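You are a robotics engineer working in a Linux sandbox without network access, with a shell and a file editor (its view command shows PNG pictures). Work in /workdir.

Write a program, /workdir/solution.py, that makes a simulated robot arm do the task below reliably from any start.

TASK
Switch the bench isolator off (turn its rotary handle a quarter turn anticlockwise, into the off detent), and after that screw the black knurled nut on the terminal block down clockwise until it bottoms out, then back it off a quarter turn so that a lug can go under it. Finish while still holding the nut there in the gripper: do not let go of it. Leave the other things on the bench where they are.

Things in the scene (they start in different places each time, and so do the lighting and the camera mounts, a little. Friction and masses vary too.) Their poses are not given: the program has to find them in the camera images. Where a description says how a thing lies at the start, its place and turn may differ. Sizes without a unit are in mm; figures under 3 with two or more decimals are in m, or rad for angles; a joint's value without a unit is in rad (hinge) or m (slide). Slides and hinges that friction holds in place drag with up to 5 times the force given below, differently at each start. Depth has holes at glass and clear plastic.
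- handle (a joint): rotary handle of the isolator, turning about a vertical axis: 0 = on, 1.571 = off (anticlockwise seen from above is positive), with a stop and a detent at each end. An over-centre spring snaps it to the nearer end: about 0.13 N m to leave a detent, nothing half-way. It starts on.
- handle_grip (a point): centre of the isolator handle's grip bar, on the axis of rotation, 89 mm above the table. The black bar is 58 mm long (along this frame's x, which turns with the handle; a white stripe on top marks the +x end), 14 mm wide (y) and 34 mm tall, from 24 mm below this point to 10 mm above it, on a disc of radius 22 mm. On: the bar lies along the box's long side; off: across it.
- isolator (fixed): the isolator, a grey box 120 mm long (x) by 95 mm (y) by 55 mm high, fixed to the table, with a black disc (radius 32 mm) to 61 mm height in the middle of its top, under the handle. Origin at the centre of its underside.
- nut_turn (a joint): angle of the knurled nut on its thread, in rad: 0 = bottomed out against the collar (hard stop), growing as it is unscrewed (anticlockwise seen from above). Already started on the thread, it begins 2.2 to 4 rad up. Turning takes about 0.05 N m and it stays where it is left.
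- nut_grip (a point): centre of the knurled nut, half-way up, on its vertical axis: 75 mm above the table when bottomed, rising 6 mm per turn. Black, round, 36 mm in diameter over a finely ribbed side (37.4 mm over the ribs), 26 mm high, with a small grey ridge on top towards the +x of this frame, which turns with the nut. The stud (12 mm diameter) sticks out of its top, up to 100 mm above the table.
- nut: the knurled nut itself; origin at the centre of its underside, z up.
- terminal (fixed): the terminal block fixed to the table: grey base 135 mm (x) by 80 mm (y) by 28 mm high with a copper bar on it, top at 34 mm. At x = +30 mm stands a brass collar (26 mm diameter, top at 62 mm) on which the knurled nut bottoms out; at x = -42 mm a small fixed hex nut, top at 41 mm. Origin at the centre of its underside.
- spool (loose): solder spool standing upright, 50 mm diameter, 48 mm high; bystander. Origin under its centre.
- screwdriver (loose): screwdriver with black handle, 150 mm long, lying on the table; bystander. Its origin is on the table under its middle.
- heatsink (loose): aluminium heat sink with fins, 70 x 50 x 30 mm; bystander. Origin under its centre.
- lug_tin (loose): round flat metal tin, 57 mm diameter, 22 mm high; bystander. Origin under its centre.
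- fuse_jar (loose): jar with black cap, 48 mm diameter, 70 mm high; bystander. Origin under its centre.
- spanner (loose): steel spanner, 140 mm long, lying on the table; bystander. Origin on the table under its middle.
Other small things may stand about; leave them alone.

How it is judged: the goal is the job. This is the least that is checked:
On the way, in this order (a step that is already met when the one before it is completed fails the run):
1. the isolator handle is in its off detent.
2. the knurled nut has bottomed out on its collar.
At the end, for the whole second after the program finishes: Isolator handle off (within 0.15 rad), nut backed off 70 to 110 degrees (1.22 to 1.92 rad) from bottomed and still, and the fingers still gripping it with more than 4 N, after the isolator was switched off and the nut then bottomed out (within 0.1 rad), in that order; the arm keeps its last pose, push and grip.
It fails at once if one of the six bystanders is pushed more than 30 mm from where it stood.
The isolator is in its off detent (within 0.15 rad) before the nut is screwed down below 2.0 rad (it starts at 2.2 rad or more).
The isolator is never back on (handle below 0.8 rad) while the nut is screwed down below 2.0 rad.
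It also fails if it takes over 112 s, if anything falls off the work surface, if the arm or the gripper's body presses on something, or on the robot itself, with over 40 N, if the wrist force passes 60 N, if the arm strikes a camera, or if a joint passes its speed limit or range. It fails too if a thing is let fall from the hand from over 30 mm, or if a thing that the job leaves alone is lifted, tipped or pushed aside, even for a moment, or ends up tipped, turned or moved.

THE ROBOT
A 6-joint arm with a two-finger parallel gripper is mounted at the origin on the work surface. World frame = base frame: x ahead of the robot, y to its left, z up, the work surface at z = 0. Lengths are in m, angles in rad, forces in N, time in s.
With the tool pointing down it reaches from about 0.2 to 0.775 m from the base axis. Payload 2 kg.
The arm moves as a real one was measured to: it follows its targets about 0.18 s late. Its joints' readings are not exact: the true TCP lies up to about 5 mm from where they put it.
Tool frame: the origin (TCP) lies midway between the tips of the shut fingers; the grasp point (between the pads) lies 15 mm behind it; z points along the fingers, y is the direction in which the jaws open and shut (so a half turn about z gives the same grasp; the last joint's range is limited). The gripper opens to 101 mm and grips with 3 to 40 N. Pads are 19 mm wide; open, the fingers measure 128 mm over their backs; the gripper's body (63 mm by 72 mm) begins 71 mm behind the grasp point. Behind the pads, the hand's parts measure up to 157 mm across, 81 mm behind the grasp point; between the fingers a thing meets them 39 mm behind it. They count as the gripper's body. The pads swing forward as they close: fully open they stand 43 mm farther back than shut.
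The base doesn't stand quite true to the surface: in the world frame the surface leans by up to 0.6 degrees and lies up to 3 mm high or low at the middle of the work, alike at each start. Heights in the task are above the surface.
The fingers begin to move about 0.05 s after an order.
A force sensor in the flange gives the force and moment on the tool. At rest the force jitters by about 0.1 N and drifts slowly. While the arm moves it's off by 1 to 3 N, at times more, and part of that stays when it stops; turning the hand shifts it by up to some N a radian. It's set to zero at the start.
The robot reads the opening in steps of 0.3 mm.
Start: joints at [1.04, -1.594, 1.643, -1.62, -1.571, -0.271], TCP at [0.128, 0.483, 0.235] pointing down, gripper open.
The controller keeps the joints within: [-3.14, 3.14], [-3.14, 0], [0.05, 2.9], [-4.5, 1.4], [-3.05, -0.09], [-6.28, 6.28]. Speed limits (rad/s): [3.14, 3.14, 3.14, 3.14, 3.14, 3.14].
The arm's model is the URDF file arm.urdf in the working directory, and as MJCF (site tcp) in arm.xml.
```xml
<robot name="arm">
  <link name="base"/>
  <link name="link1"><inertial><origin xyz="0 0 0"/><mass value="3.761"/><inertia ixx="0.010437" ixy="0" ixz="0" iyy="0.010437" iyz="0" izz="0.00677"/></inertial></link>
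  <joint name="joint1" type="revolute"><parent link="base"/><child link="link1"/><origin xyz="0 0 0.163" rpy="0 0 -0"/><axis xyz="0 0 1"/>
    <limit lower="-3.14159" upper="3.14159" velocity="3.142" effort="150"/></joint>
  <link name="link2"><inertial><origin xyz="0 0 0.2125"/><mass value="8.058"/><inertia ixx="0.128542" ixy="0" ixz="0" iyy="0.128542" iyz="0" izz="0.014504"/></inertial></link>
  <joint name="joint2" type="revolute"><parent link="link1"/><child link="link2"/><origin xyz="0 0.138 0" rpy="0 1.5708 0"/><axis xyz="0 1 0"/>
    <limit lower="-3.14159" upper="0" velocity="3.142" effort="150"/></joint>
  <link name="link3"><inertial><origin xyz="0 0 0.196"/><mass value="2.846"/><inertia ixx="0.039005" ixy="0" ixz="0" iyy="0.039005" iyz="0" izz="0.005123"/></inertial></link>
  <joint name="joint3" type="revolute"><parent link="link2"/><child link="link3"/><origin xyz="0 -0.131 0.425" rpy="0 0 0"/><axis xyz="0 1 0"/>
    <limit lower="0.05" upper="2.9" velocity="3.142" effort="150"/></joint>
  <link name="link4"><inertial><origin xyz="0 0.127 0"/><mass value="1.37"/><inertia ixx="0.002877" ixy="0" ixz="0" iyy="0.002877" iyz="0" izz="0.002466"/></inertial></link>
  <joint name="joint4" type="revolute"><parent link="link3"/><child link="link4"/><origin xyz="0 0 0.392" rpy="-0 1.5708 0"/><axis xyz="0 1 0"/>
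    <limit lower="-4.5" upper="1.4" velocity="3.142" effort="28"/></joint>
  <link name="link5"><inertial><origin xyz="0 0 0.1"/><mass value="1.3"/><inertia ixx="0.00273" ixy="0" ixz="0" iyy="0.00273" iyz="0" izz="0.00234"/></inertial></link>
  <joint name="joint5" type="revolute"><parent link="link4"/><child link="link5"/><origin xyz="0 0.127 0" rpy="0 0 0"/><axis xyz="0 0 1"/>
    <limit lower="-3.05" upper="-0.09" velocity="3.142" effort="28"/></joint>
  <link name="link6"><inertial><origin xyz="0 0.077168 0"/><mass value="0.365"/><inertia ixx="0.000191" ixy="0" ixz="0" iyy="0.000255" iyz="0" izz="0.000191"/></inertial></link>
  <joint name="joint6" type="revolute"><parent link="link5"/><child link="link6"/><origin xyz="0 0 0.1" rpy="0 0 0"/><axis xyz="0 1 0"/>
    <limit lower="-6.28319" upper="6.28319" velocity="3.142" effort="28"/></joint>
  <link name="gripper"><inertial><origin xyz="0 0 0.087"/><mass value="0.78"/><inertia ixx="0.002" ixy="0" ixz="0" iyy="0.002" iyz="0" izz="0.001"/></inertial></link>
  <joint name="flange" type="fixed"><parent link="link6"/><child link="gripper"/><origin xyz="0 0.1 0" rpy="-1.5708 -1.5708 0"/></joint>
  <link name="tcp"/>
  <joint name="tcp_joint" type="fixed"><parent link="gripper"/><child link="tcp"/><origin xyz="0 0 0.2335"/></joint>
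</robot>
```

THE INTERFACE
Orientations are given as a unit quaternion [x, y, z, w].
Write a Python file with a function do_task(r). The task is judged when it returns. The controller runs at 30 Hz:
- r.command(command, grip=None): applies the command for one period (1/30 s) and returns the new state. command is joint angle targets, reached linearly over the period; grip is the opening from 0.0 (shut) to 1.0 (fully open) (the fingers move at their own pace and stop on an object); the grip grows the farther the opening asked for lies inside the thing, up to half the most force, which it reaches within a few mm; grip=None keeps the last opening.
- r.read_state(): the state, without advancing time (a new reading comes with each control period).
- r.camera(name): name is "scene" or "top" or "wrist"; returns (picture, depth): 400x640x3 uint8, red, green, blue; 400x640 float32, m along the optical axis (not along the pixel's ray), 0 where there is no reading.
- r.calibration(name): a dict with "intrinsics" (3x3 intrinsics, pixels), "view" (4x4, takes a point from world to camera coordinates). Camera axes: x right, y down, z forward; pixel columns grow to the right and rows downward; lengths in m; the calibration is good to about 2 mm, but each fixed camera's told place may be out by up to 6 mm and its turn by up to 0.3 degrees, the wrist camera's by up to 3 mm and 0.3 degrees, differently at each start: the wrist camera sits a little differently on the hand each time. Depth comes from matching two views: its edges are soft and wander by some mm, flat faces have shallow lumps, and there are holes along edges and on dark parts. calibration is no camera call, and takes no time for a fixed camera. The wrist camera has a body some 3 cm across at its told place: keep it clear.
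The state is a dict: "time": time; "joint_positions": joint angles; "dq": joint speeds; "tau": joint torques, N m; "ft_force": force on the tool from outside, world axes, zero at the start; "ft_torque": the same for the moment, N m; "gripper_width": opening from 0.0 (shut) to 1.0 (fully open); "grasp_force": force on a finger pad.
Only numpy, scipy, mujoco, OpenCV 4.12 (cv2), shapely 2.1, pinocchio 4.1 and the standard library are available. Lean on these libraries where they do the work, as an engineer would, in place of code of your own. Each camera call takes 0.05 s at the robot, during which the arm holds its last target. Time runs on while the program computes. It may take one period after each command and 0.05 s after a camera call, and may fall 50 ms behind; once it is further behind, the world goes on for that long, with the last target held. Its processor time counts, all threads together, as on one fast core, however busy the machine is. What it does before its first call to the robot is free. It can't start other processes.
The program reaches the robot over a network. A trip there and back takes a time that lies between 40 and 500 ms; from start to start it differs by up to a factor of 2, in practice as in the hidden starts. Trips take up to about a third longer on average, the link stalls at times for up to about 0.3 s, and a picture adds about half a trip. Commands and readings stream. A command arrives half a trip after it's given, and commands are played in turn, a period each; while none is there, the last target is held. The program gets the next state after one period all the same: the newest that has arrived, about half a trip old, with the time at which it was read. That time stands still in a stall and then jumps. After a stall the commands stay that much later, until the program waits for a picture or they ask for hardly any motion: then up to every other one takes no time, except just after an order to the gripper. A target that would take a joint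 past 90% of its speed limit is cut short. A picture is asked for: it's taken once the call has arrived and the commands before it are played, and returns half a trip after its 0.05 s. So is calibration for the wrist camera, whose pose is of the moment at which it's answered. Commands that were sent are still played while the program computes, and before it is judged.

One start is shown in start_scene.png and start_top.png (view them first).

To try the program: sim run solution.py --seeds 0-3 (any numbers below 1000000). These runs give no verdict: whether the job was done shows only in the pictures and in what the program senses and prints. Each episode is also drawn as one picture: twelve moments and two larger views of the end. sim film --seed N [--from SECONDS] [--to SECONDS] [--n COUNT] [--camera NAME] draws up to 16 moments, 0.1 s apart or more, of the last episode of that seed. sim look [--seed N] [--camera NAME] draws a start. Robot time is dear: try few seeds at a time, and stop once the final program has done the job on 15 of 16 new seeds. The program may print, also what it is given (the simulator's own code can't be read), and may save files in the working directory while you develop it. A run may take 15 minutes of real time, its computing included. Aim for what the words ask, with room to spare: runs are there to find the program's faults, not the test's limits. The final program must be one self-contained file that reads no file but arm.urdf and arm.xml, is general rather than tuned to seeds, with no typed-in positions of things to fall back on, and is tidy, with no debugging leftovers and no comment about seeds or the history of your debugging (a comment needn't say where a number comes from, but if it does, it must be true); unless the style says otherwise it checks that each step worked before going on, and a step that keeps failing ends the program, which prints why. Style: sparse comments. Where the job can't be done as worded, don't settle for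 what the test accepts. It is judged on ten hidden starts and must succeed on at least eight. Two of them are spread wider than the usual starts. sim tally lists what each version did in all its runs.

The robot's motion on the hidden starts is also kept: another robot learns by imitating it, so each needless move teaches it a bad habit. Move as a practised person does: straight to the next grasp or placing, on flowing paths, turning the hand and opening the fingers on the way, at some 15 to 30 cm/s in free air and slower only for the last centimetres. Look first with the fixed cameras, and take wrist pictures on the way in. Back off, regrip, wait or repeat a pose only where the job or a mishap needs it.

View /workdir/start_scene.png

View /workdir/start_top.png

```bash
cd /workdir; ls -la; cat arm.xml; sim --help; sim run --help; nproc
```

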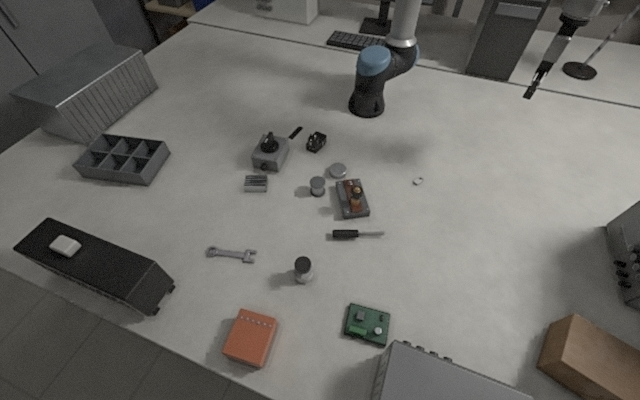

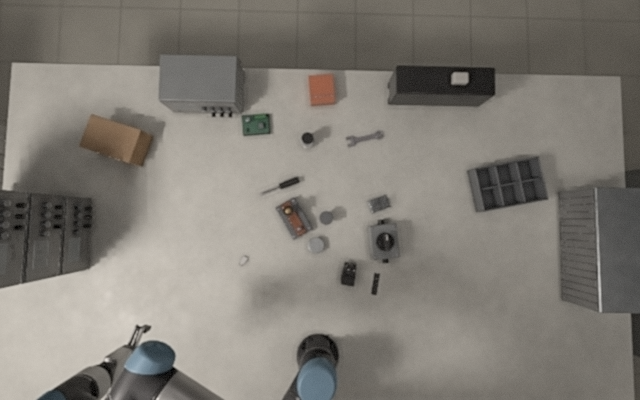

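```text
total 656
drwxr-xr-x  3 agent agent   4096 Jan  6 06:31 .
drwxr-xr-x 23 root  root    4096 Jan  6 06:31 ..
-rw-r--r--  1 agent agent   2854 Jan  1  1970 arm.urdf
-rw-r--r--  1 agent agent   1909 Jan  1  1970 arm.xml
drwxr-xr-x  2 agent agent   4096 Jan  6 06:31 pics
-rw-r--r--  1 agent agent 339623 Jan  1  1970 start_scene.png
-rw-r--r--  1 agent agent 307718 Jan  1  1970 start_top.png
<mujoco model="arm">
  <compiler angle="radian" eulerseq="XYZ"/>
  <worldbody>
    <body name="link1" pos="0 0 0.163" euler="0 0 -0">
      <joint name="joint1" axis="0 0 1" range="-3.14159 3.14159" armature="2.91"/>
      <inertial pos="0 0 0" mass="3.761" fullinertia="0.010437 0.010437 0.00677 0 0 0"/>
      <body name="link2" pos="0 0.138 0" euler="0 1.5708 0">
        <joint name="joint2" axis="0 1 0" range="-3.14159 0" armature="2.91"/>
        <inertial pos="0 0 0.2125" mass="8.058" fullinertia="0.128542 0.128542 0.014504 0 0 0"/>
        <body name="link3" pos="0 -0.131 0.425" euler="0 0 0">
          <joint name="joint3" axis="0 1 0" range="0.05 2.9" armature="2.58"/>
          <inertial pos="0 0 0.196" mass="2.846" fullinertia="0.039005 0.039005 0.005123 0 0 0"/>
          <body name="link4" pos="0 0 0.392" euler="-0 1.5708 0">
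            <joint name="joint4" axis="0 1 0" range="-4.5 1.4" armature="0.302"/>
            <inertial pos="0 0.127 0" mass="1.37" fullinertia="0.002877 0.002877 0.002466 0 0 0"/>
            <body name="link5" pos="0 0.127 0" euler="0 0 0">
              <joint name="joint5" axis="0 0 1" range="-3.05 -0.09" armature="0.297"/>
              <inertial pos="0 0 0.1" mass="1.3" fullinertia="0.00273 0.00273 0.00234 0 0 0"/>
              <body name="link6" pos="0 0 0.1" euler="0 0 0">
                <joint name="joint6" axis="0 1 0" range="-6.28319 6.28319" armature="0.292"/>
                <inertial pos="0 0.077168 0" mass="0.365" fullinertia="0.000191 0.000255 0.000191 0 0 0"/>
                <body name="gripper" pos="0 0.1 0" euler="-1.5708 -1.5708 0">
                  <inertial pos="0 0 0.087" mass="0.78" diaginertia="0.002 0.002 0.001"/>
                  <site name="tcp" pos="0 0 0.2335"/>
                </body>
              </body>
            </body>
          </body>
        </body>
      </body>
    </body>
  </worldbody>
</mujoco>usage: sim [-h] {run,look,film,tally} ...

positional arguments:
  {run,look,film,tally}

options:
  -h, --help            show this help message and exit
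usage: sim run [-h] [--seeds SEEDS] [--film] program

positional arguments:
  program

options:
  -h, --help     show this help message and exit
  --seeds SEEDS
  --film
4
```

```bash
cd /workdir; sim look --help; sim film --help; sim look --seed 1 --camera wrist; sim look --seed 1 --camera top; sim look --seed 2 --camera top; ls pics; python -c "import sys;print(sys.version)"; python -c "import matplotlib"; sim tally
```

```text
usage: sim look [-h] [--seed SEED] [--camera CAMERA]

options:
  -h, --help       show this help message and exit
  --seed SEED
  --camera CAMERA
usage: sim film [-h] [--seed SEED] [--from START] [--to STOP] [--n N]
                [--camera CAMERA]

options:
  -h, --help       show this help message and exit
  --seed SEED
  --from START
  --to STOP
  --n N
  --camera CAMERA
picture: /workdir/pics/look_1.png
picture: /workdir/pics/look_2.png
picture: /workdir/pics/look_3.png
look_1.png
look_2.png
look_3.png
3.13.15 (main, Aug  5 2026, 12:25:43) [GCC 15.3.0]
no runs yet
Traceback (most recent call last):
  File "<string>", line 1, in <module>
    import matplotlib
ModuleNotFoundError: No module named 'matplotlib'
```

View /workdir/pics/look_1.png

View /workdir/pics/look_2.png

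View /workdir/pics/look_3.png

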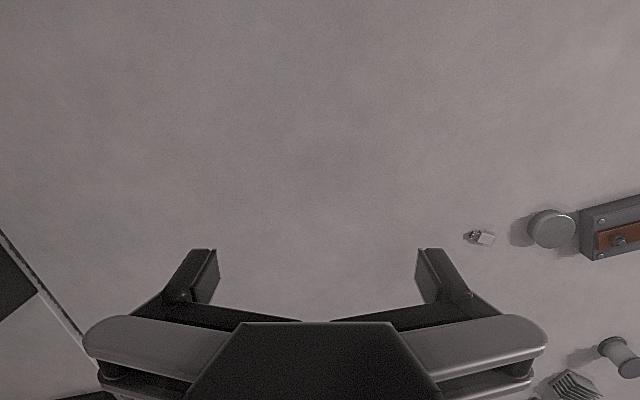

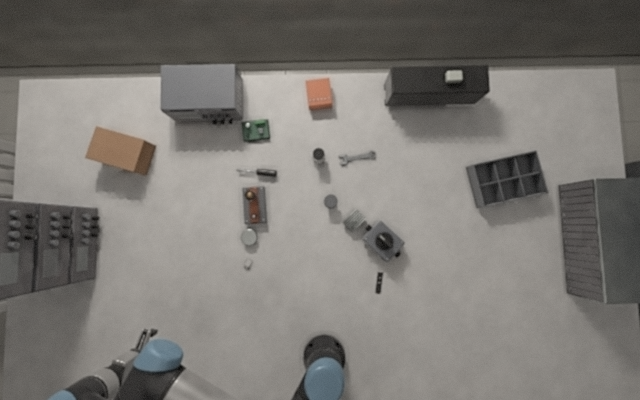

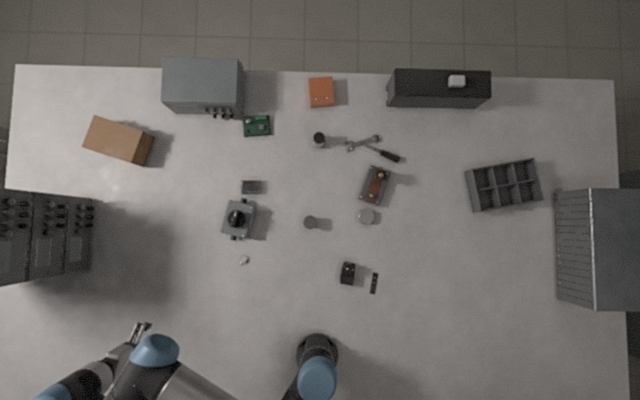

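```bash
cd /workdir; mkdir -p dev data; cat > dev/grab.py <<'E'
import numpy as np, pickle, time, os
def do_task(r):
    d={}
    s=r.read_state(); print(s)
    for n in ("top","scene","wrist"):
        t0=r.read_state()["time"]
        im,dp=r.camera(n); c=r.calibration(n)
        d[n]=(im,dp,c); print(n,t0,r.read_state()["time"])
    d["state"]=r.read_state()
    k=len([f for f in os.listdir("/workdir/data") if f.startswith("g")])
    name="/workdir/data/g%d.pkl"%(time.time_ns()%10**9)
    pickle.dump(d,open(name,"wb")); print(name)
    for n in ("top","scene","wrist"): print(d[n][2])
E
sim run dev/grab.py --seeds 0-5; ls data
```

```text
seed 0: ran (2.51 s)
  peaks (forces smoothed over 0.04 s; joint_speed as a share of its limit): {'wrist_N': 0.02, 'joint_speed': 0.0}
  printed:
    {'time': 0.0, 'joint_positions': array([ 1.039704, -1.5939  ,  1.6434  , -1.6203  , -1.5708  , -0.271308]), 'dq': array([ 0.00027942, -0.0004175 , -0.00049823, -0.00107337, -0.00069891,
           -0.00014984]), 'tau': array([ 1.22680980e-01, -2.13787560e+01, -2.25344198e+01, -2.41694663e+00,
            1.41908776e-02,  2.23878682e-03]), 'ft_force': array([0., 0., 0.]), 'ft_torque': array([-8.85928251e-05, -1.24652935e-03,  7.54038569e-04]), 'grasp_force': 0.0, 'gripper_width': 1.000892857142857}
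    top 0.0 0.2417
    scene 0.2417 0.6
    wrist 0.6 1.125
    /workdir/data/g482383203.pkl
    {'intrinsics': array([[333.50082803,   0.        , 323.02235387],
           [  0.        , 333.50082803, 198.82513069],
           [  0.        ,   0.        ,   1.        ]]), 'view': array([[-0.00737834, -0.99994387,  0.00760388, -0.01007025],
           [-0.99707714,  0.00677849, -0.07610012,  0.56227819],
           [ 0.07604431, -0.00814314, -0.99707119,  1.17601399],
           [ 0.        ,  0.        ,  0.        ,  1.        ]])}
    {'intrinsics': array([[303.12121511,   0.        , 318.959961  ],
           [  0.        , 303.12121511, 197.07479008],
           [  0.        ,   0.        ,   1.        ]]), 'view': array([[-3.80378614e-01,  9.24830850e-01,  9.04687379e-05,
             2.05559483e-01],
           [ 7.40847078e-01,  3.04765498e-01, -5.98551249e-01,
            -3.60843749e-01],
           [-5.53586232e-01, -2.27609071e-01, -8.01084511e-01,
             1.25309675e+00],
           [ 0.00000000e+00,  0.00000000e+00,  0.00000000e+00,
             1.00000000e+00]])}
    {'intrinsics': array([[303.93651493,   0.        , 321.34972299],
           [  0.        , 303.93651493, 198.56636221],
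           [  0.        ,   0.        ,   1.        ]]), 'view': array([[ 9.66613703e-01, -2.56230602e-01, -1.95665600e-03,
             3.35259970e-04],
           [-2.33281853e-01, -8.83148782e-01,  4.06973963e-01,
             3.76352545e-01],
           [-1.06007202e-01, -3.92930157e-01, -9.13437663e-01,
             6.14268924e-01],
           [ 0.00000000e+00,  0.00000000e+00,  0.00000000e+00,
             1.00000000e+00]])}
seed 1: ran (2.4 s)
  peaks (forces smoothed over 0.04 s; joint_speed as a share of its limit): {'wrist_N': 0.02, 'joint_speed': 0.0}
  printed:
    {'time': 0.0, 'joint_positions': array([ 1.039704, -1.5939  ,  1.6434  , -1.6203  , -1.5708  , -0.271296]), 'dq': array([-0.00052295,  0.00014812, -0.0003271 , -0.00063876,  0.00153385,
            0.00086257]), 'tau': array([ 1.23910104e-01, -2.13861885e+01, -2.25316146e+01, -2.41610489e+00,
            2.04542190e-02,  5.24980401e-03]), 'ft_force': array([0., 0., 0.]), 'ft_torque': array([0.01444798, 0.00963143, 0.00544416]), 'grasp_force': 0.0, 'gripper_width': 1.000892857142857}
    top 0.0 0.225
    scene 0.225 0.5167
    wrist 0.5167 1.0083
    /workdir/data/g806969940.pkl
    {'intrinsics': array([[333.50082803,   0.        , 323.02235387],
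           [  0.        , 333.50082803, 198.82513069],
           [  0.        ,   0.        ,   1.        ]]), 'view': array([[-0.02014088, -0.99979248,  0.00305578,  0.01173867],
           [-0.99609997,  0.0198037 , -0.08598058,  0.55792569],
           [ 0.08590222, -0.00477558, -0.99629213,  1.19283548],
           [ 0.        ,  0.        ,  0.        ,  1.        ]])}
    {'intrinsics': array([[303.12121511,   0.        , 318.959961  ],
           [  0.        , 303.12121511, 197.07479008],
           [  0.        ,   0.        ,   1.        ]]), 'view': array([[-3.27527428e-01,  9.44841558e-01, -4.63485788e-04,
             1.68361289e-01],
           [ 7.49548951e-01,  2.59530922e-01, -6.08949975e-01,
            -3.72331423e-01],
           [-5.75240954e-01, -1.99795224e-01, -7.93208493e-01,
             1.23075626e+00],
           [ 0.00000000e+00,  0.00000000e+00,  0.00000000e+00,
             1.00000000e+00]])}
    {'intrinsics': array([[303.93651493,   0.        , 321.34972299],
           [  0.        , 303.93651493, 198.56636221],
           [  0.        ,   0.        ,   1.        ]]), 'view': array([[ 9.66613738e-01, -2.56230468e-01, -1.95676981e-03,
             3.36502763e-04],
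           [-2.33281667e-01, -8.83148755e-01,  4.06974127e-01,
             3.76352299e-01],
           [-1.06007290e-01, -3.92930303e-01, -9.13437590e-01,
             6.14269947e-01],
           [ 0.00000000e+00,  0.00000000e+00,  0.00000000e+00,
             1.00000000e+00]])}
seed 2: ran (2.34 s)
  peaks (forces smoothed over 0.04 s; joint_speed as a share of its limit): {'wrist_N': 0.02, 'joint_speed': 0.0}
  printed:
    {'time': 0.0, 'joint_positions': array([ 1.039704, -1.5939  ,  1.6434  , -1.6203  , -1.5708  , -0.271296]), 'dq': array([-0.00066765, -0.00057632,  0.00140157, -0.00017183,  0.00097163,
           -0.00100301]), 'tau': array([ 1.22701342e-01, -2.13911847e+01, -2.25346413e+01, -2.41705962e+00,
            1.47051820e-02, -4.11125693e-03]), 'ft_force': array([0., 0., 0.]), 'ft_torque': array([-0.00022179,  0.00209898,  0.00158282]), 'grasp_force': 0.0, 'gripper_width': 1.000892857142857}
    top 0.0 0.2583
    scene 0.2583 0.5333
    wrist 0.5333 0.975
    /workdir/data/g744179775.pkl
    {'intrinsics': array([[333.50082803,   0.        , 323.02235387],
           [  0.        , 333.50082803, 198.82513069],
           [  0.        ,   0.        ,   1.        ]]), 'view': array([[ 0.01444741, -0.99940373,  0.03136003, -0.02229989],
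           [-0.99657532, -0.01694616, -0.08093492,  0.56421588],
           [ 0.0814181 , -0.03008334, -0.99622592,  1.19978505],
           [ 0.        ,  0.        ,  0.        ,  1.        ]])}
    {'intrinsics': array([[303.12121511,   0.        , 318.959961  ],
           [  0.        , 303.12121511, 197.07479008],
           [  0.        ,   0.        ,   1.        ]]), 'view': array([[-0.38408065,  0.92307434, -0.02039144,  0.227447  ],
           [ 0.73572192,  0.29263234, -0.6108024 , -0.36806764],
           [-0.55784883, -0.24959981, -0.79152045,  1.25561682],
           [ 0.        ,  0.        ,  0.        ,  1.        ]])}
    {'intrinsics': array([[303.93651493,   0.        , 321.34972299],
           [  0.        , 303.93651493, 198.56636221],
           [  0.        ,   0.        ,   1.        ]]), 'view': array([[ 9.66613704e-01, -2.56230596e-01, -1.95685037e-03,
             3.41322538e-04],
           [-2.33281767e-01, -8.83148788e-01,  4.06973998e-01,
             3.76350992e-01],
           [-1.06007380e-01, -3.92930146e-01, -9.13437647e-01,
             6.14269213e-01],
           [ 0.00000000e+00,  0.00000000e+00,  0.00000000e+00,
             1.00000000e+00]])}
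seed 3: ran (2.39 s)
  peaks (forces smoothed over 0.04 s; joint_speed as a share of its limit): {'wrist_N': 0.02, 'joint_speed': 0.0}
  printed:
    {'time': 0.0, 'joint_positions': array([ 1.039704, -1.5939  ,  1.6434  , -1.6203  , -1.5708  , -0.271296]), 'dq': array([-8.58728963e-04,  5.23312097e-04,  7.90699695e-04,  5.91426934e-05,
            3.93512984e-05, -7.30533613e-04]), 'tau': array([ 1.17957424e-01, -2.13995788e+01, -2.25359183e+01, -2.41070069e+00,
            1.73798450e-02, -8.41234710e-04]), 'ft_force': array([0., 0., 0.]), 'ft_torque': array([-0.0113741 ,  0.0017815 ,  0.00867076]), 'grasp_force': 0.0, 'gripper_width': 1.000892857142857}
    top 0.0 0.225
    scene 0.225 0.5167
    wrist 0.5167 1.0167
    /workdir/data/g416112205.pkl
    {'intrinsics': array([[333.50082803,   0.        , 323.02235387],
           [  0.        , 333.50082803, 198.82513069],
           [  0.        ,   0.        ,   1.        ]]), 'view': array([[ 2.34450708e-02, -9.99719358e-01, -3.39624889e-03,
            -4.11402811e-04],
           [-9.98416232e-01, -2.32404586e-02, -5.12338685e-02,
             5.41009965e-01],
           [ 5.11405597e-02,  4.59205169e-03, -9.98680908e-01,
             1.21657819e+00],
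           [ 0.00000000e+00,  0.00000000e+00,  0.00000000e+00,
             1.00000000e+00]])}
    {'intrinsics': array([[303.12121511,   0.        , 318.959961  ],
           [  0.        , 303.12121511, 197.07479008],
           [  0.        ,   0.        ,   1.        ]]), 'view': array([[-0.3674469 ,  0.92995775, -0.01270273,  0.2165186 ],
           [ 0.74300301,  0.28530708, -0.60543075, -0.37257849],
           [-0.55940084, -0.23190182, -0.79579661,  1.25389324],
           [ 0.        ,  0.        ,  0.        ,  1.        ]])}
    {'intrinsics': array([[303.93651493,   0.        , 321.34972299],
           [  0.        , 303.93651493, 198.56636221],
           [  0.        ,   0.        ,   1.        ]]), 'view': array([[ 9.66613738e-01, -2.56230468e-01, -1.95676981e-03,
             3.37182838e-04],
           [-2.33281667e-01, -8.83148755e-01,  4.06974127e-01,
             3.76352070e-01],
           [-1.06007290e-01, -3.92930303e-01, -9.13437590e-01,
             6.14269682e-01],
           [ 0.00000000e+00,  0.00000000e+00,  0.00000000e+00,
             1.00000000e+00]])}
seed 4: ran (2.6 s)
  peaks (forces smoothed over 0.04 s; joint_speed as a share of its limit): {'wrist_N': 0.02, 'joint_speed': 0.0}
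  printed:
    {'time': 0.0, 'joint_positions': array([ 1.039704, -1.5939  ,  1.6434  , -1.6203  , -1.5708  , -0.271296]), 'dq': array([-0.00042761,  0.00021834,  0.00033369, -0.00110839, -0.00026697,
            0.00012616]), 'tau': array([ 1.21712866e-01, -2.13955824e+01, -2.25359437e+01, -2.41481191e+00,
            9.63622867e-03, -3.13006339e-03]), 'ft_force': array([0., 0., 0.]), 'ft_torque': array([ 0.00201768, -0.00377372,  0.01765918]), 'grasp_force': 0.0, 'gripper_width': 1.000892857142857}
    top 0.0 0.2583
    scene 0.2583 0.675
    wrist 0.675 1.2167
    /workdir/data/g942677738.pkl
    {'intrinsics': array([[333.50082803,   0.        , 323.02235387],
           [  0.        , 333.50082803, 198.82513069],
           [  0.        ,   0.        ,   1.        ]]), 'view': array([[ 1.21084607e-02, -9.99881963e-01, -9.45757024e-03,
            -4.77837989e-04],
           [-9.95916558e-01, -1.12131362e-02, -8.95794399e-02,
             5.63688237e-01],
           [ 8.94628172e-02,  1.05036199e-02, -9.95934776e-01,
             1.19417817e+00],
           [ 0.00000000e+00,  0.00000000e+00,  0.00000000e+00,
             1.00000000e+00]])}
    {'intrinsics': array([[303.12121511,   0.        , 318.959961  ],
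           [  0.        , 303.12121511, 197.07479008],
           [  0.        ,   0.        ,   1.        ]]), 'view': array([[-0.3497795 ,  0.93675667, -0.01188428,  0.17151562],
           [ 0.73261272,  0.26560282, -0.62668472, -0.34646214],
           [-0.58389459, -0.22790804, -0.77918228,  1.2700465 ],
           [ 0.        ,  0.        ,  0.        ,  1.        ]])}
    {'intrinsics': array([[303.93651493,   0.        , 321.34972299],
           [  0.        , 303.93651493, 198.56636221],
           [  0.        ,   0.        ,   1.        ]]), 'view': array([[ 9.66613763e-01, -2.56230373e-01, -1.95690067e-03,
             3.35481973e-04],
           [-2.33281522e-01, -8.83148764e-01,  4.06974192e-01,
             3.76352628e-01],
           [-1.06007384e-01, -3.92930346e-01, -9.13437561e-01,
             6.14270267e-01],
           [ 0.00000000e+00,  0.00000000e+00,  0.00000000e+00,
             1.00000000e+00]])}
seed 5: ran (2.55 s)
  peaks (forces smoothed over 0.04 s; joint_speed as a share of its limit): {'wrist_N': 0.02, 'joint_speed': 0.0}
  printed:
    {'time': 0.0, 'joint_positions': array([ 1.039704, -1.5939  ,  1.6434  , -1.6203  , -1.5708  , -0.271308]), 'dq': array([ 1.44920505e-05,  1.16813265e-03,  9.80426621e-05, -1.62607182e-03,
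            6.26173061e-04, -1.68082264e-04]), 'tau': array([ 1.22273511e-01, -2.14059707e+01, -2.25416208e+01, -2.41219949e+00,
            8.11496963e-03,  2.61038941e-03]), 'ft_force': array([0., 0., 0.]), 'ft_torque': array([-0.01699504, -0.00597734, -0.00144991]), 'grasp_force': 0.0, 'gripper_width': 1.000892857142857}
    top 0.0 0.4083
    scene 0.4083 0.7
    wrist 0.7 1.1583
    /workdir/data/g888815509.pkl
    {'intrinsics': array([[333.50082803,   0.        , 323.02235387],
           [  0.        , 333.50082803, 198.82513069],
           [  0.        ,   0.        ,   1.        ]]), 'view': array([[-0.01630679, -0.99960207,  0.02301735, -0.00252265],
           [-0.9973403 ,  0.01462573, -0.07140311,  0.54965868],
           [ 0.07103805, -0.02412048, -0.99718193,  1.1914467 ],
           [ 0.        ,  0.        ,  0.        ,  1.        ]])}
    {'intrinsics': array([[303.12121511,   0.        , 318.959961  ],
           [  0.        , 303.12121511, 197.07479008],
           [  0.        ,   0.        ,   1.        ]]), 'view': array([[-0.39231688,  0.91980772,  0.00642001,  0.22790905],
           [ 0.73328806,  0.31696085, -0.60151844, -0.36239099],
           [-0.5553162 , -0.23127812, -0.79883312,  1.24338342],
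           [ 0.        ,  0.        ,  0.        ,  1.        ]])}
    {'intrinsics': array([[303.93651493,   0.        , 321.34972299],
           [  0.        , 303.93651493, 198.56636221],
           [  0.        ,   0.        ,   1.        ]]), 'view': array([[ 9.66613758e-01, -2.56230393e-01, -1.95684461e-03,
             3.40642226e-04],
           [-2.33281584e-01, -8.83148836e-01,  4.06973998e-01,
             3.76351058e-01],
           [-1.06007293e-01, -3.92930170e-01, -9.13437647e-01,
             6.14268655e-01],
           [ 0.00000000e+00,  0.00000000e+00,  0.00000000e+00,
             1.00000000e+00]])}
6 run
g416112205.pkl
g482383203.pkl
g744179775.pkl
g806969940.pkl
g888815509.pkl
g942677738.pkl
```

```bash
cd /workdir; i=0; for f in 482383203 806969940 744179775 416112205 942677738 888815509; do mv data/g$f.pkl data/s$i.pkl; i=$((i+1)); done
cat > dev/v1.py <<'E'
import numpy as np, pickle, cv2, mujoco
np.set_printoptions(precision=4,suppress=True)
def cloud(dp,c):
    K=c["intrinsics"];T=np.linalg.inv(c["view"])
    v,u=np.mgrid[:400,:640]
    P=np.stack([(u-K[0,2])/K[0,0]*dp,(v-K[1,2])/K[1,1]*dp,dp],-1)
    return P@T[:3,:3].T+T[:3,3]
rows=[]
for i in range(6):
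    d=pickle.load(open(f"data/s{i}.pkl","rb"))
    row=[]
    for n,box in (("top",(200,110,440,310)),("scene",(200,100,440,300))):
        im,dp,c=d[n];P=cloud(dp,c)
        h=cv2.applyColorMap(np.clip((P[...,2]+.01)/.12*255,0,255).astype(np.uint8),cv2.COLORMAP_TURBO);h[dp==0]=0
        for a in (im[...,::-1],h):
            row.append(cv2.resize(a[box[1]:box[3],box[0]:box[2]],None,fx=2,fy=2,interpolation=cv2.INTER_NEAREST))
    rows.append(np.hstack(row))
cv2.imwrite("pics/a.png",np.vstack(rows[:3]));cv2.imwrite("pics/b.png",np.vstack(rows[3:]))
m=mujoco.MjModel.from_xml_path("arm.xml");D=mujoco.MjData(m);D.qpos[:]=d["state"]["joint_positions"];mujoco.mj_kinematics(m,D)
T=np.eye(4);T[:3,:3]=D.site_xmat[0].reshape(3,3);T[:3,3]=D.site_xpos[0];print(T)
print(np.linalg.inv(T)@np.linalg.inv(d["wrist"][2]["view"]))
im,dp,c=d["wrist"]
h=cv2.applyColorMap(np.clip(dp/.5*255,0,255).astype(np.uint8),cv2.COLORMAP_TURBO);h[dp==0]=0
cv2.imwrite("pics/c.png",np.hstack([im[...,::-1],h]))
E
python dev/v1.py
```

View /workdir/pics/a.png

View /workdir/pics/b.png

View /workdir/pics/c.png

```text
[[ 0.2569  0.9664  0.      0.1284]
 [ 0.9664 -0.2569 -0.      0.4832]
 [-0.      0.     -1.      0.235 ]
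 [ 0.      0.      0.      1.    ]]
[[ 0.0007 -0.9134 -0.407   0.0938]
 [ 1.      0.0014 -0.0015  0.0001]
 [ 0.002  -0.407   0.9134 -0.1729]
 [ 0.      0.      0.      1.    ]]
```

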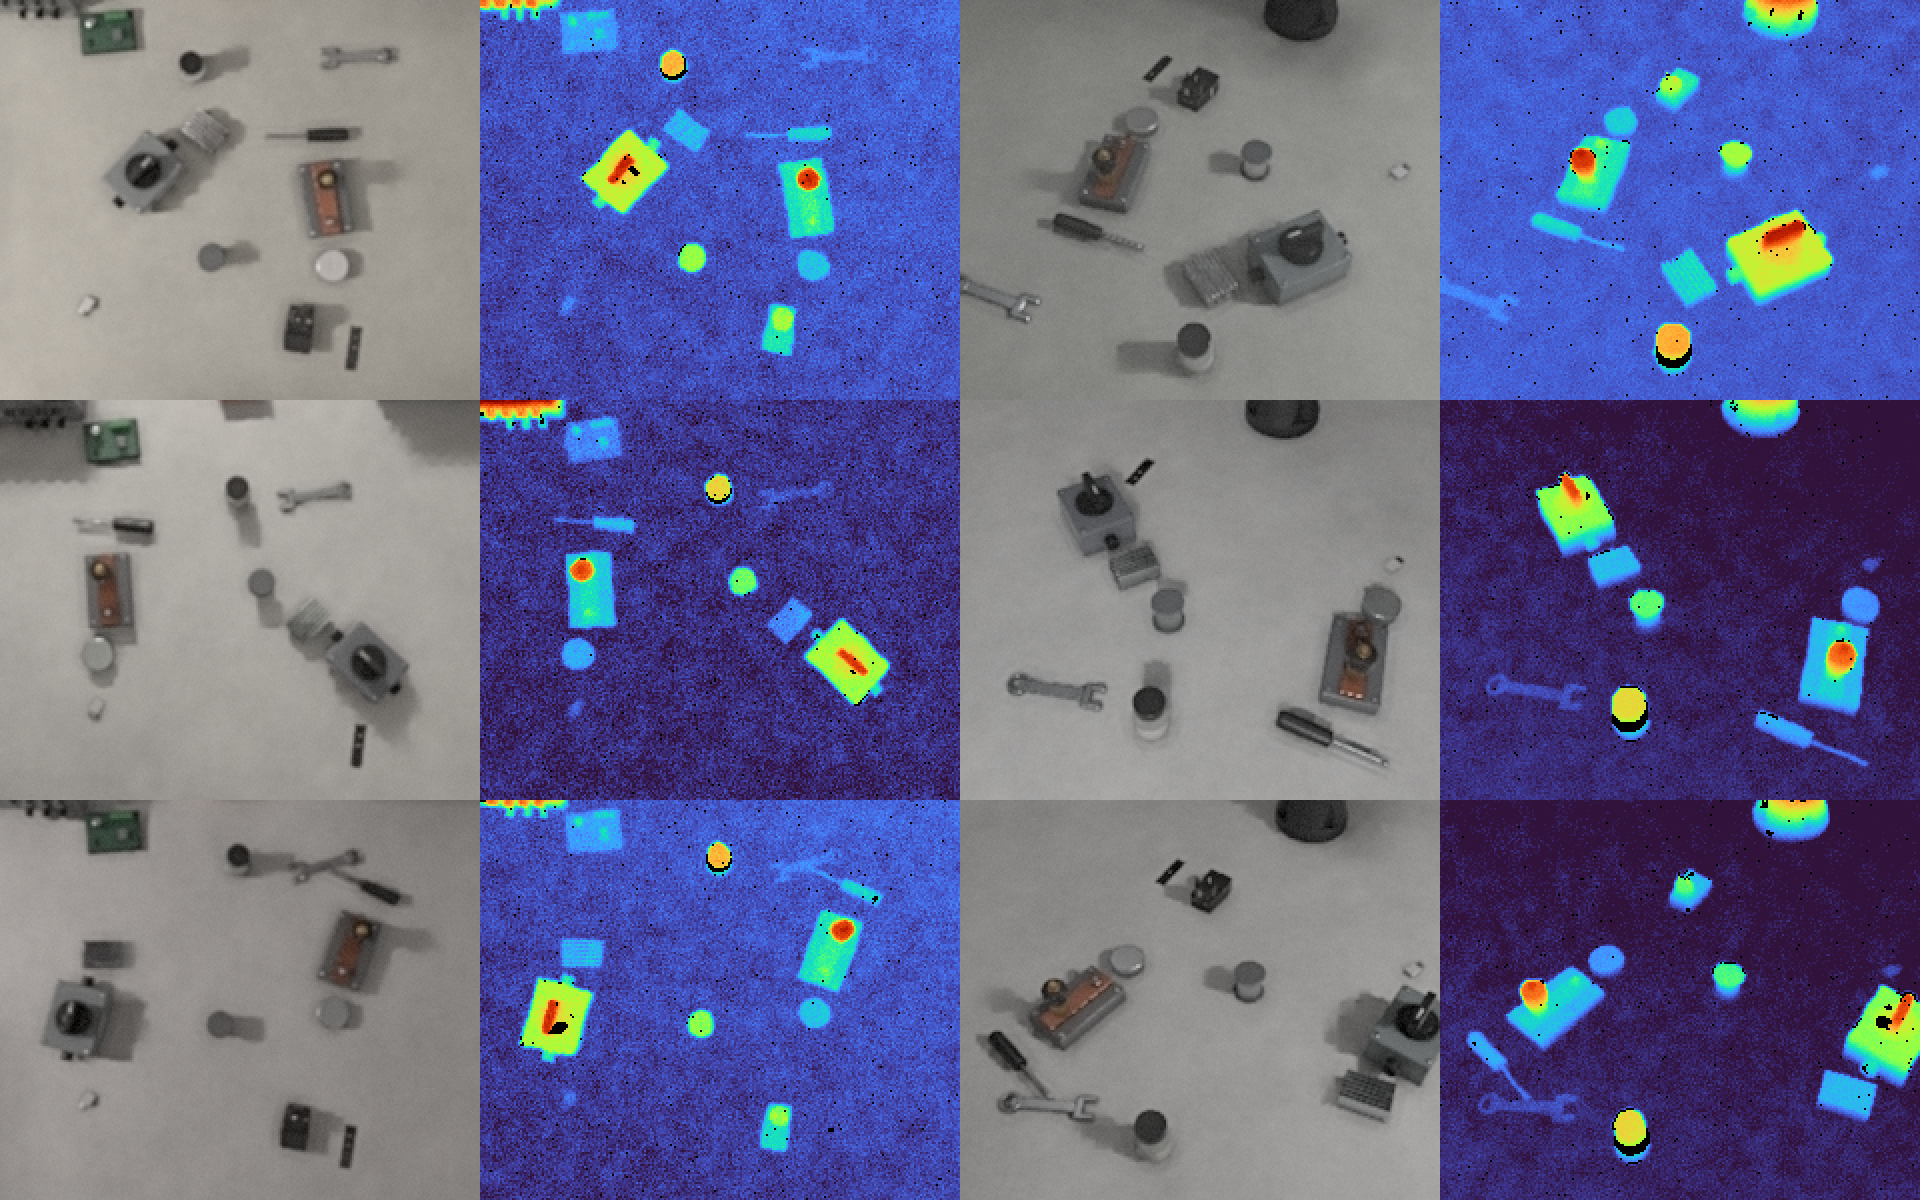

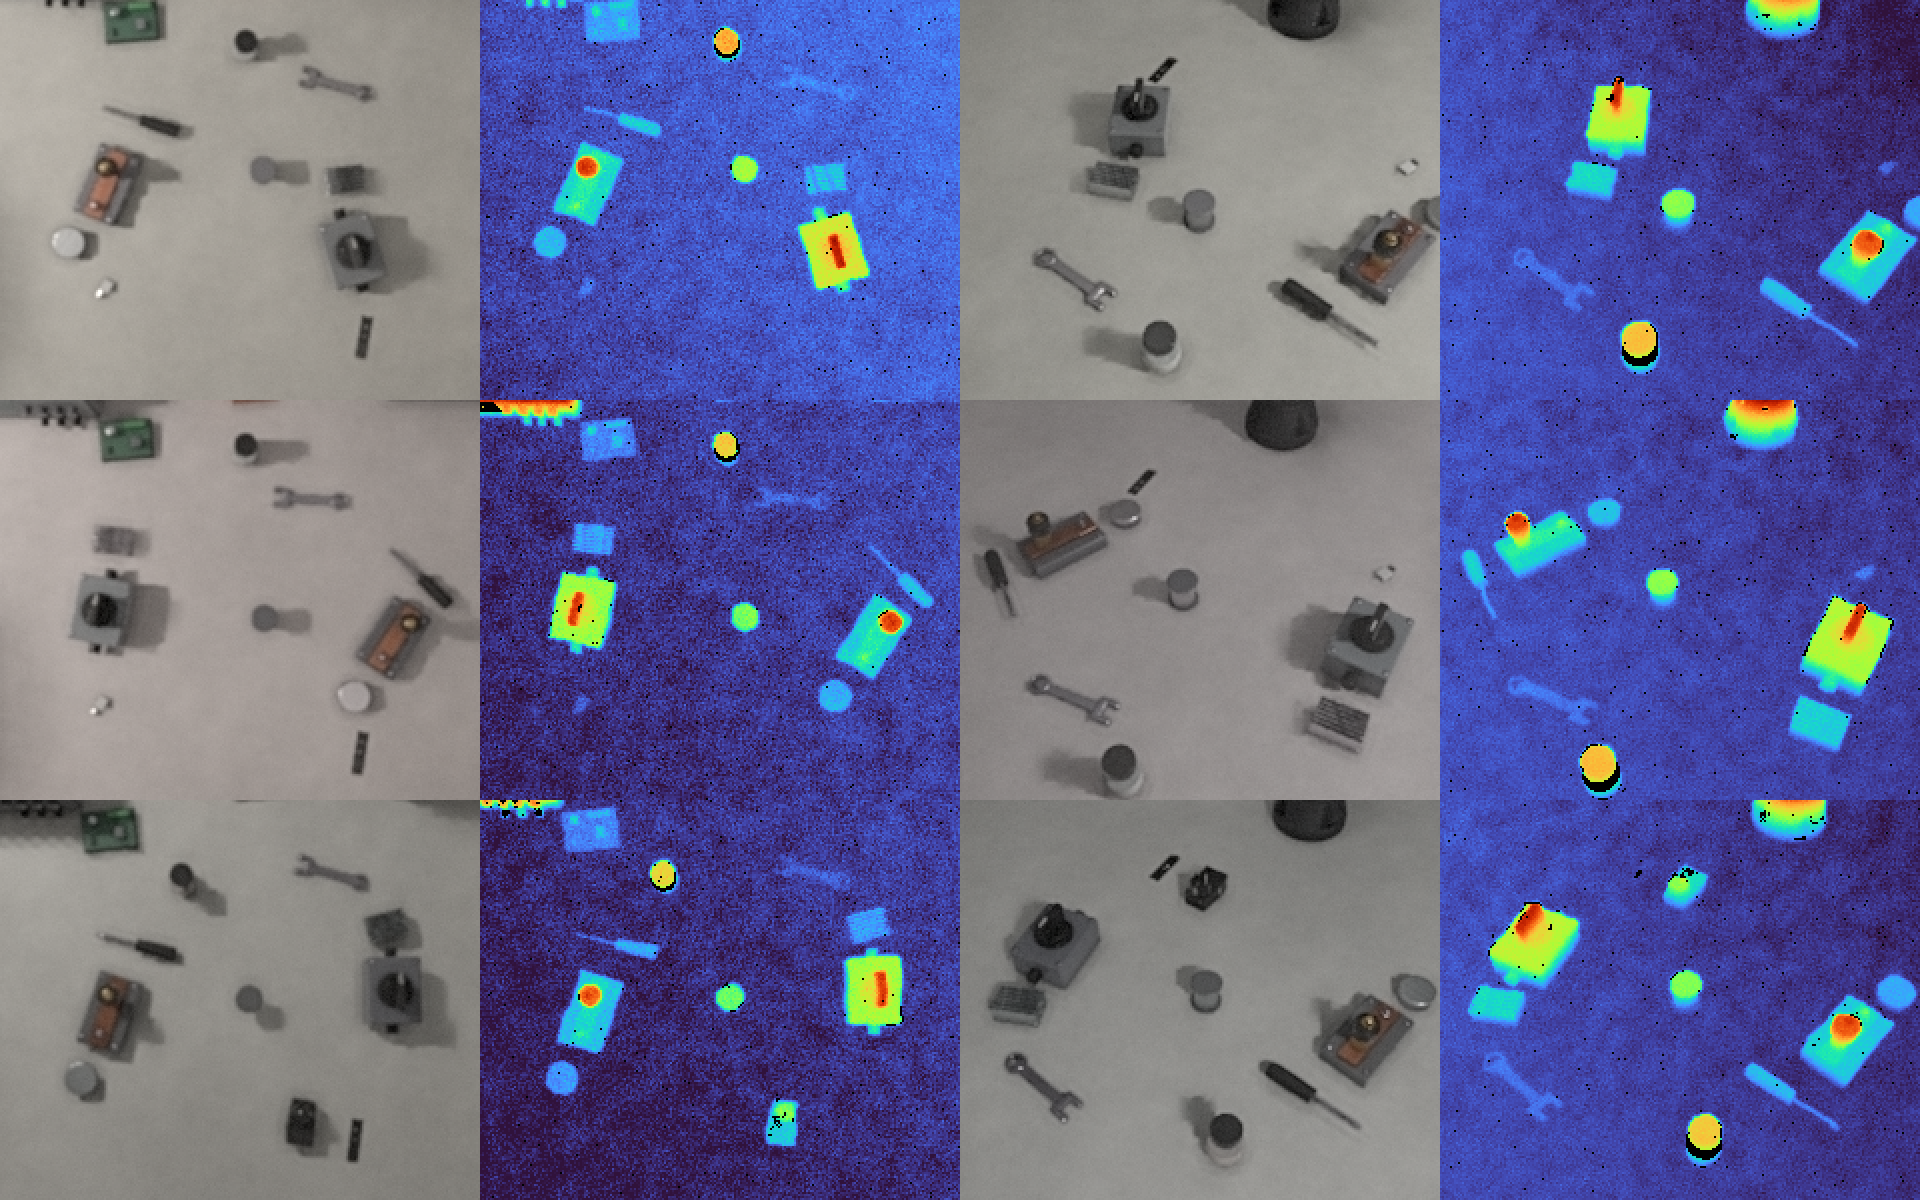

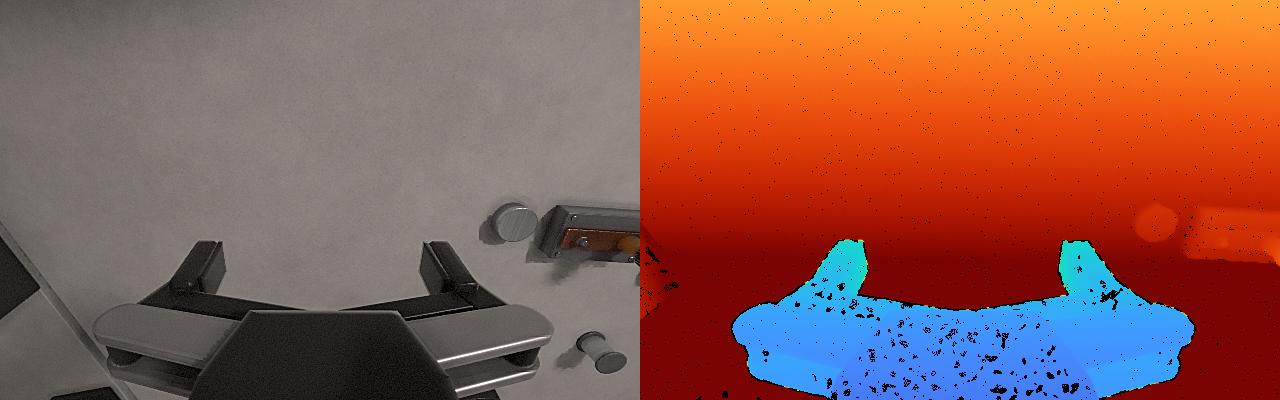

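```bash
cd /workdir; cat > dev/base.py <<'E'
import os
import cv2
import mujoco
import numpy as np
from scipy import ndimage
from scipy.optimize import least_squares
from scipy.spatial.transform import Rotation

cv2.setNumThreads(1)
DT = 1 / 30
MODEL = mujoco.MjModel.from_xml_path("/workdir/arm.xml")
DATA = mujoco.MjData(MODEL)

class Failure(Exception): pass

def wrap(a, period=2*np.pi): return (a + period/2) % period - period/2

def tool_frame(q):
    DATA.qpos[:] = q
    mujoco.mj_kinematics(MODEL, DATA)
    T = np.eye(4); T[:3, :3] = DATA.site_xmat[0].reshape(3, 3); T[:3, 3] = DATA.site_xpos[0]
    return T

def joints_for(pose, q):
    c, s = np.cos(pose[3]), np.sin(pose[3])
    R = np.array([[c, s, 0], [s, -c, 0], [0, 0, -1]])
    J = np.zeros((6, 6)); q = q.copy()
    for _ in range(20):
        T = tool_frame(q)
        err = np.r_[pose[:3] - T[:3, 3], cv2.Rodrigues(R @ T[:3, :3].T)[0].ravel()]
        if np.abs(err).max() < 2e-5: return q
        mujoco.mj_comPos(MODEL, DATA); mujoco.mj_jacSite(MODEL, DATA, J[:3], J[3:], 0)
        q += np.linalg.solve(J, err)
    raise Failure("reach")

def cloud(depth, K, T, step=1):
    v, u = np.mgrid[:400:step, :640:step]; d = depth[::step, ::step]
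    ok = d > 0
    u, v, d = u[ok], v[ok], d[ok]
    return np.c_[(u-K[0,2])/K[0,0]*d, (v-K[1,2])/K[1,1]*d, d] @ T[:3,:3].T + T[:3,3]

def fit_plane(P):
    A = np.c_[P[:, :2], np.ones(len(P))]
    coef = np.array([0, 0, np.median(P[:, 2])])
    for tol in (0.015, 0.008, 0.005):
        ok = np.abs(P[:, 2] - A @ coef) < tol
        coef = np.linalg.lstsq(A[ok], P[ok, 2], rcond=None)[0]
    return coef

def box(x, y, lx, ly): return np.minimum(lx/2-np.abs(x), ly/2-np.abs(y))
def step(d, soft): return np.clip(0.5 + d/soft, 0, 1)
def isolator_h(x, y, soft):
    return (0.055*step(box(x,y,.120,.095),soft) + 0.006*step(.032-np.hypot(x,y),soft) + 0.038*step(box(x,y,.058,.014),soft))
def terminal_h(x, y, soft):
    return 0.030*step(box(x+.030,y,.135,.080),soft) + 0.062*step(.0187-np.hypot(x,y),soft)

def local(P, p):
    c, s = np.cos(p[2]), np.sin(p[2]); dx, dy = P[:,0]-p[0], P[:,1]-p[1]
    return c*dx+s*dy, c*dy-s*dx

def survey(depth, cal):
    P = cloud(depth, cal["intrinsics"], np.linalg.inv(cal["view"]))
    rad = np.hypot(P[:,0], P[:,1])
    P = P[(rad > 0.17) & (rad < 0.85) & (P[:,0] > 0)]
    plane = fit_plane(P[::10])
    P[:,2] -= P[:,:2] @ plane[:2] + plane[2]
    tall = P[P[:,2] > 0.080]
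    cell = ((tall[:,:2] + [0, .85]) / 0.006).astype(int)
    grid = np.zeros((150, 290), bool); grid[cell[:,0], cell[:,1]] = True
    labels, n = ndimage.label(grid, np.ones((3,3)))
    lab = labels[cell[:,0], cell[:,1]]
    out = {isolator_h: [], terminal_h: []}
    for i in range(1, n+1):
        B = tall[lab == i]
        if len(B) < 15 or np.ptp(B[:,:2], axis=0).max() > 0.08 or np.median(B[:,2]) > 0.11: continue
        c = B[:,:2].mean(0)
        Q = P[np.hypot(*(P[:,:2]-c).T) < 0.11]
        for model in out:
            res = lambda p, soft=0.008: model(*local(Q, p), soft) - Q[:,2]
            yaw = min(np.arange(0, 2*np.pi, np.pi/12), key=lambda a: np.abs(res([*c, a])).mean())
            p = least_squares(res, [*c, yaw], loss="soft_l1", f_scale=0.005, x_scale=[1,1,20], max_nfev=12).x
            on = model(*local(Q, p), 0.008) > 0.025
            out[model].append((np.mean(np.abs(res(p))[on] < 0.008), p))
    return plane, out
E
cat > dev/t1.py <<'E'
import sys,pickle,time;sys.path.insert(0,"dev")
from base import *
np.set_printoptions(precision=4,suppress=True)
for i in range(6):
    d=pickle.load(open(f"data/s{i}.pkl","rb"))
    for n in ("top","scene"):
        t=time.time();pl,o=survey(*d[n][1:]);print(i,n,pl,round(time.time()-t,3))
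        for k,v in o.items(): print("   ",k.__name__,[(round(float(s),2),p) for s,p in v])
E
OMP_NUM_THREADS=1 python dev/t1.py
```

```text
0 top [ 0.0049 -0.0042 -0.0016] 0.066
    isolator_h [(0.06, array([ 0.5388, -0.159 ,  0.4194])), (0.87, array([0.574 , 0.1658, 2.3866]))]
    terminal_h [(0.89, array([ 0.5568, -0.1541,  0.1506])), (0.09, array([0.5553, 0.1808, 2.2681]))]
0 scene [ 0.0014 -0.0016  0.0017] 0.047
    isolator_h [(0.09, array([ 0.5236, -0.165 ,  0.1413])), (0.71, array([0.566 , 0.165 , 2.3922]))]
    terminal_h [(0.74, array([ 0.548 , -0.153 ,  0.1359])), (0.1, array([0.5844, 0.158 , 5.6423]))]
1 top [ 0.0038 -0.0005 -0.007 ] 0.044
    isolator_h [(0.87, array([ 0.4048, -0.2128,  3.9163])), (0.04, array([0.5545, 0.255 , 0.2072]))]
    terminal_h [(0.06, array([ 0.4191, -0.194 ,  0.7194])), (0.85, array([0.5738, 0.2548, 0.0723]))]
1 scene [ 0.0068 -0.0024 -0.0114] 0.047
    isolator_h [(0.73, array([ 0.4092, -0.22  ,  0.8091])), (0.07, array([0.5529, 0.2474, 3.05  ]))]
    terminal_h [(0.22, array([ 0.4199, -0.2148,  4.2035])), (0.76, array([0.5782, 0.2471, 0.0568]))]
2 top [ 0.0081 -0.0049 -0.005 ] 0.043
    isolator_h [(0.84, array([0.4881, 0.2909, 2.9081])), (0.06, array([ 0.6305, -0.2119,  2.697 ]))]
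    terminal_h [(0.1, array([0.5086, 0.2819, 5.8248])), (0.84, array([ 0.6492, -0.2151,  5.9507]))]
2 scene [ 0.0063 -0.0001 -0.0117] 0.041
    isolator_h [(0.8, array([0.4794, 0.2936, 2.8932])), (0.07, array([ 0.6149, -0.2183,  0.1442]))]
    terminal_h [(0.22, array([0.4918, 0.2944, 2.738 ])), (0.75, array([ 0.6386, -0.2099,  5.9632]))]
3 top [ 0.0047 -0.0089 -0.0005] 0.045
    isolator_h [(0.9, array([ 0.4144, -0.1824,  0.3078])), (0.07, array([0.5335, 0.2705, 2.7154]))]
    terminal_h [(0.09, array([ 0.4344, -0.1716,  0.4994])), (0.88, array([0.5527, 0.2586, 5.9307]))]
3 scene [ 0.0074 -0.0073 -0.0066] 0.045
    isolator_h [(0.72, array([ 0.4185, -0.1766,  0.3099])), (0.07, array([ 0.5272,  0.2657, -0.2162]))]
    terminal_h [(0.2, array([ 0.4277, -0.1685,  3.0568])), (0.75, array([0.553 , 0.2613, 5.9352]))]
4 top [ 0.003  -0.0058 -0.0052] 0.045
    isolator_h [(0.07, array([ 0.4675, -0.2748,  5.8564])), (0.85, array([0.503 , 0.267 , 2.9463]))]
    terminal_h [(0.86, array([ 0.4868, -0.281 ,  5.7082])), (0.1, array([0.481 , 0.2635, 3.3195]))]
4 scene [ 0.0033 -0.0044 -0.0031] 0.046
    isolator_h [(0.79, array([0.5014, 0.268 , 2.9764])), (0.1, array([ 0.4607, -0.2841, -0.1693]))]
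    terminal_h [(0.1, array([0.5264, 0.2658, 6.1178])), (0.73, array([ 0.4862, -0.2816,  5.7152]))]
5 top [ 0.0049 -0.0051 -0.0083] 0.042
    isolator_h [(0.85, array([ 0.5224, -0.2756, -0.0131])), (0.07, array([0.5024, 0.2381, 2.6942]))]
    terminal_h [(0.08, array([ 0.5017, -0.2694,  2.879 ])), (0.87, array([0.5213, 0.228 , 5.9615]))]
5 scene [ 0.0032 -0.0071 -0.0046] 0.042
    isolator_h [(0.65, array([ 0.5277, -0.2769,  0.0057])), (0.07, array([ 0.4959,  0.2279, -0.1519]))]
    terminal_h [(0.17, array([ 0.5294, -0.2672,  3.0541])), (0.72, array([0.5206, 0.2243, 5.9634]))]
```

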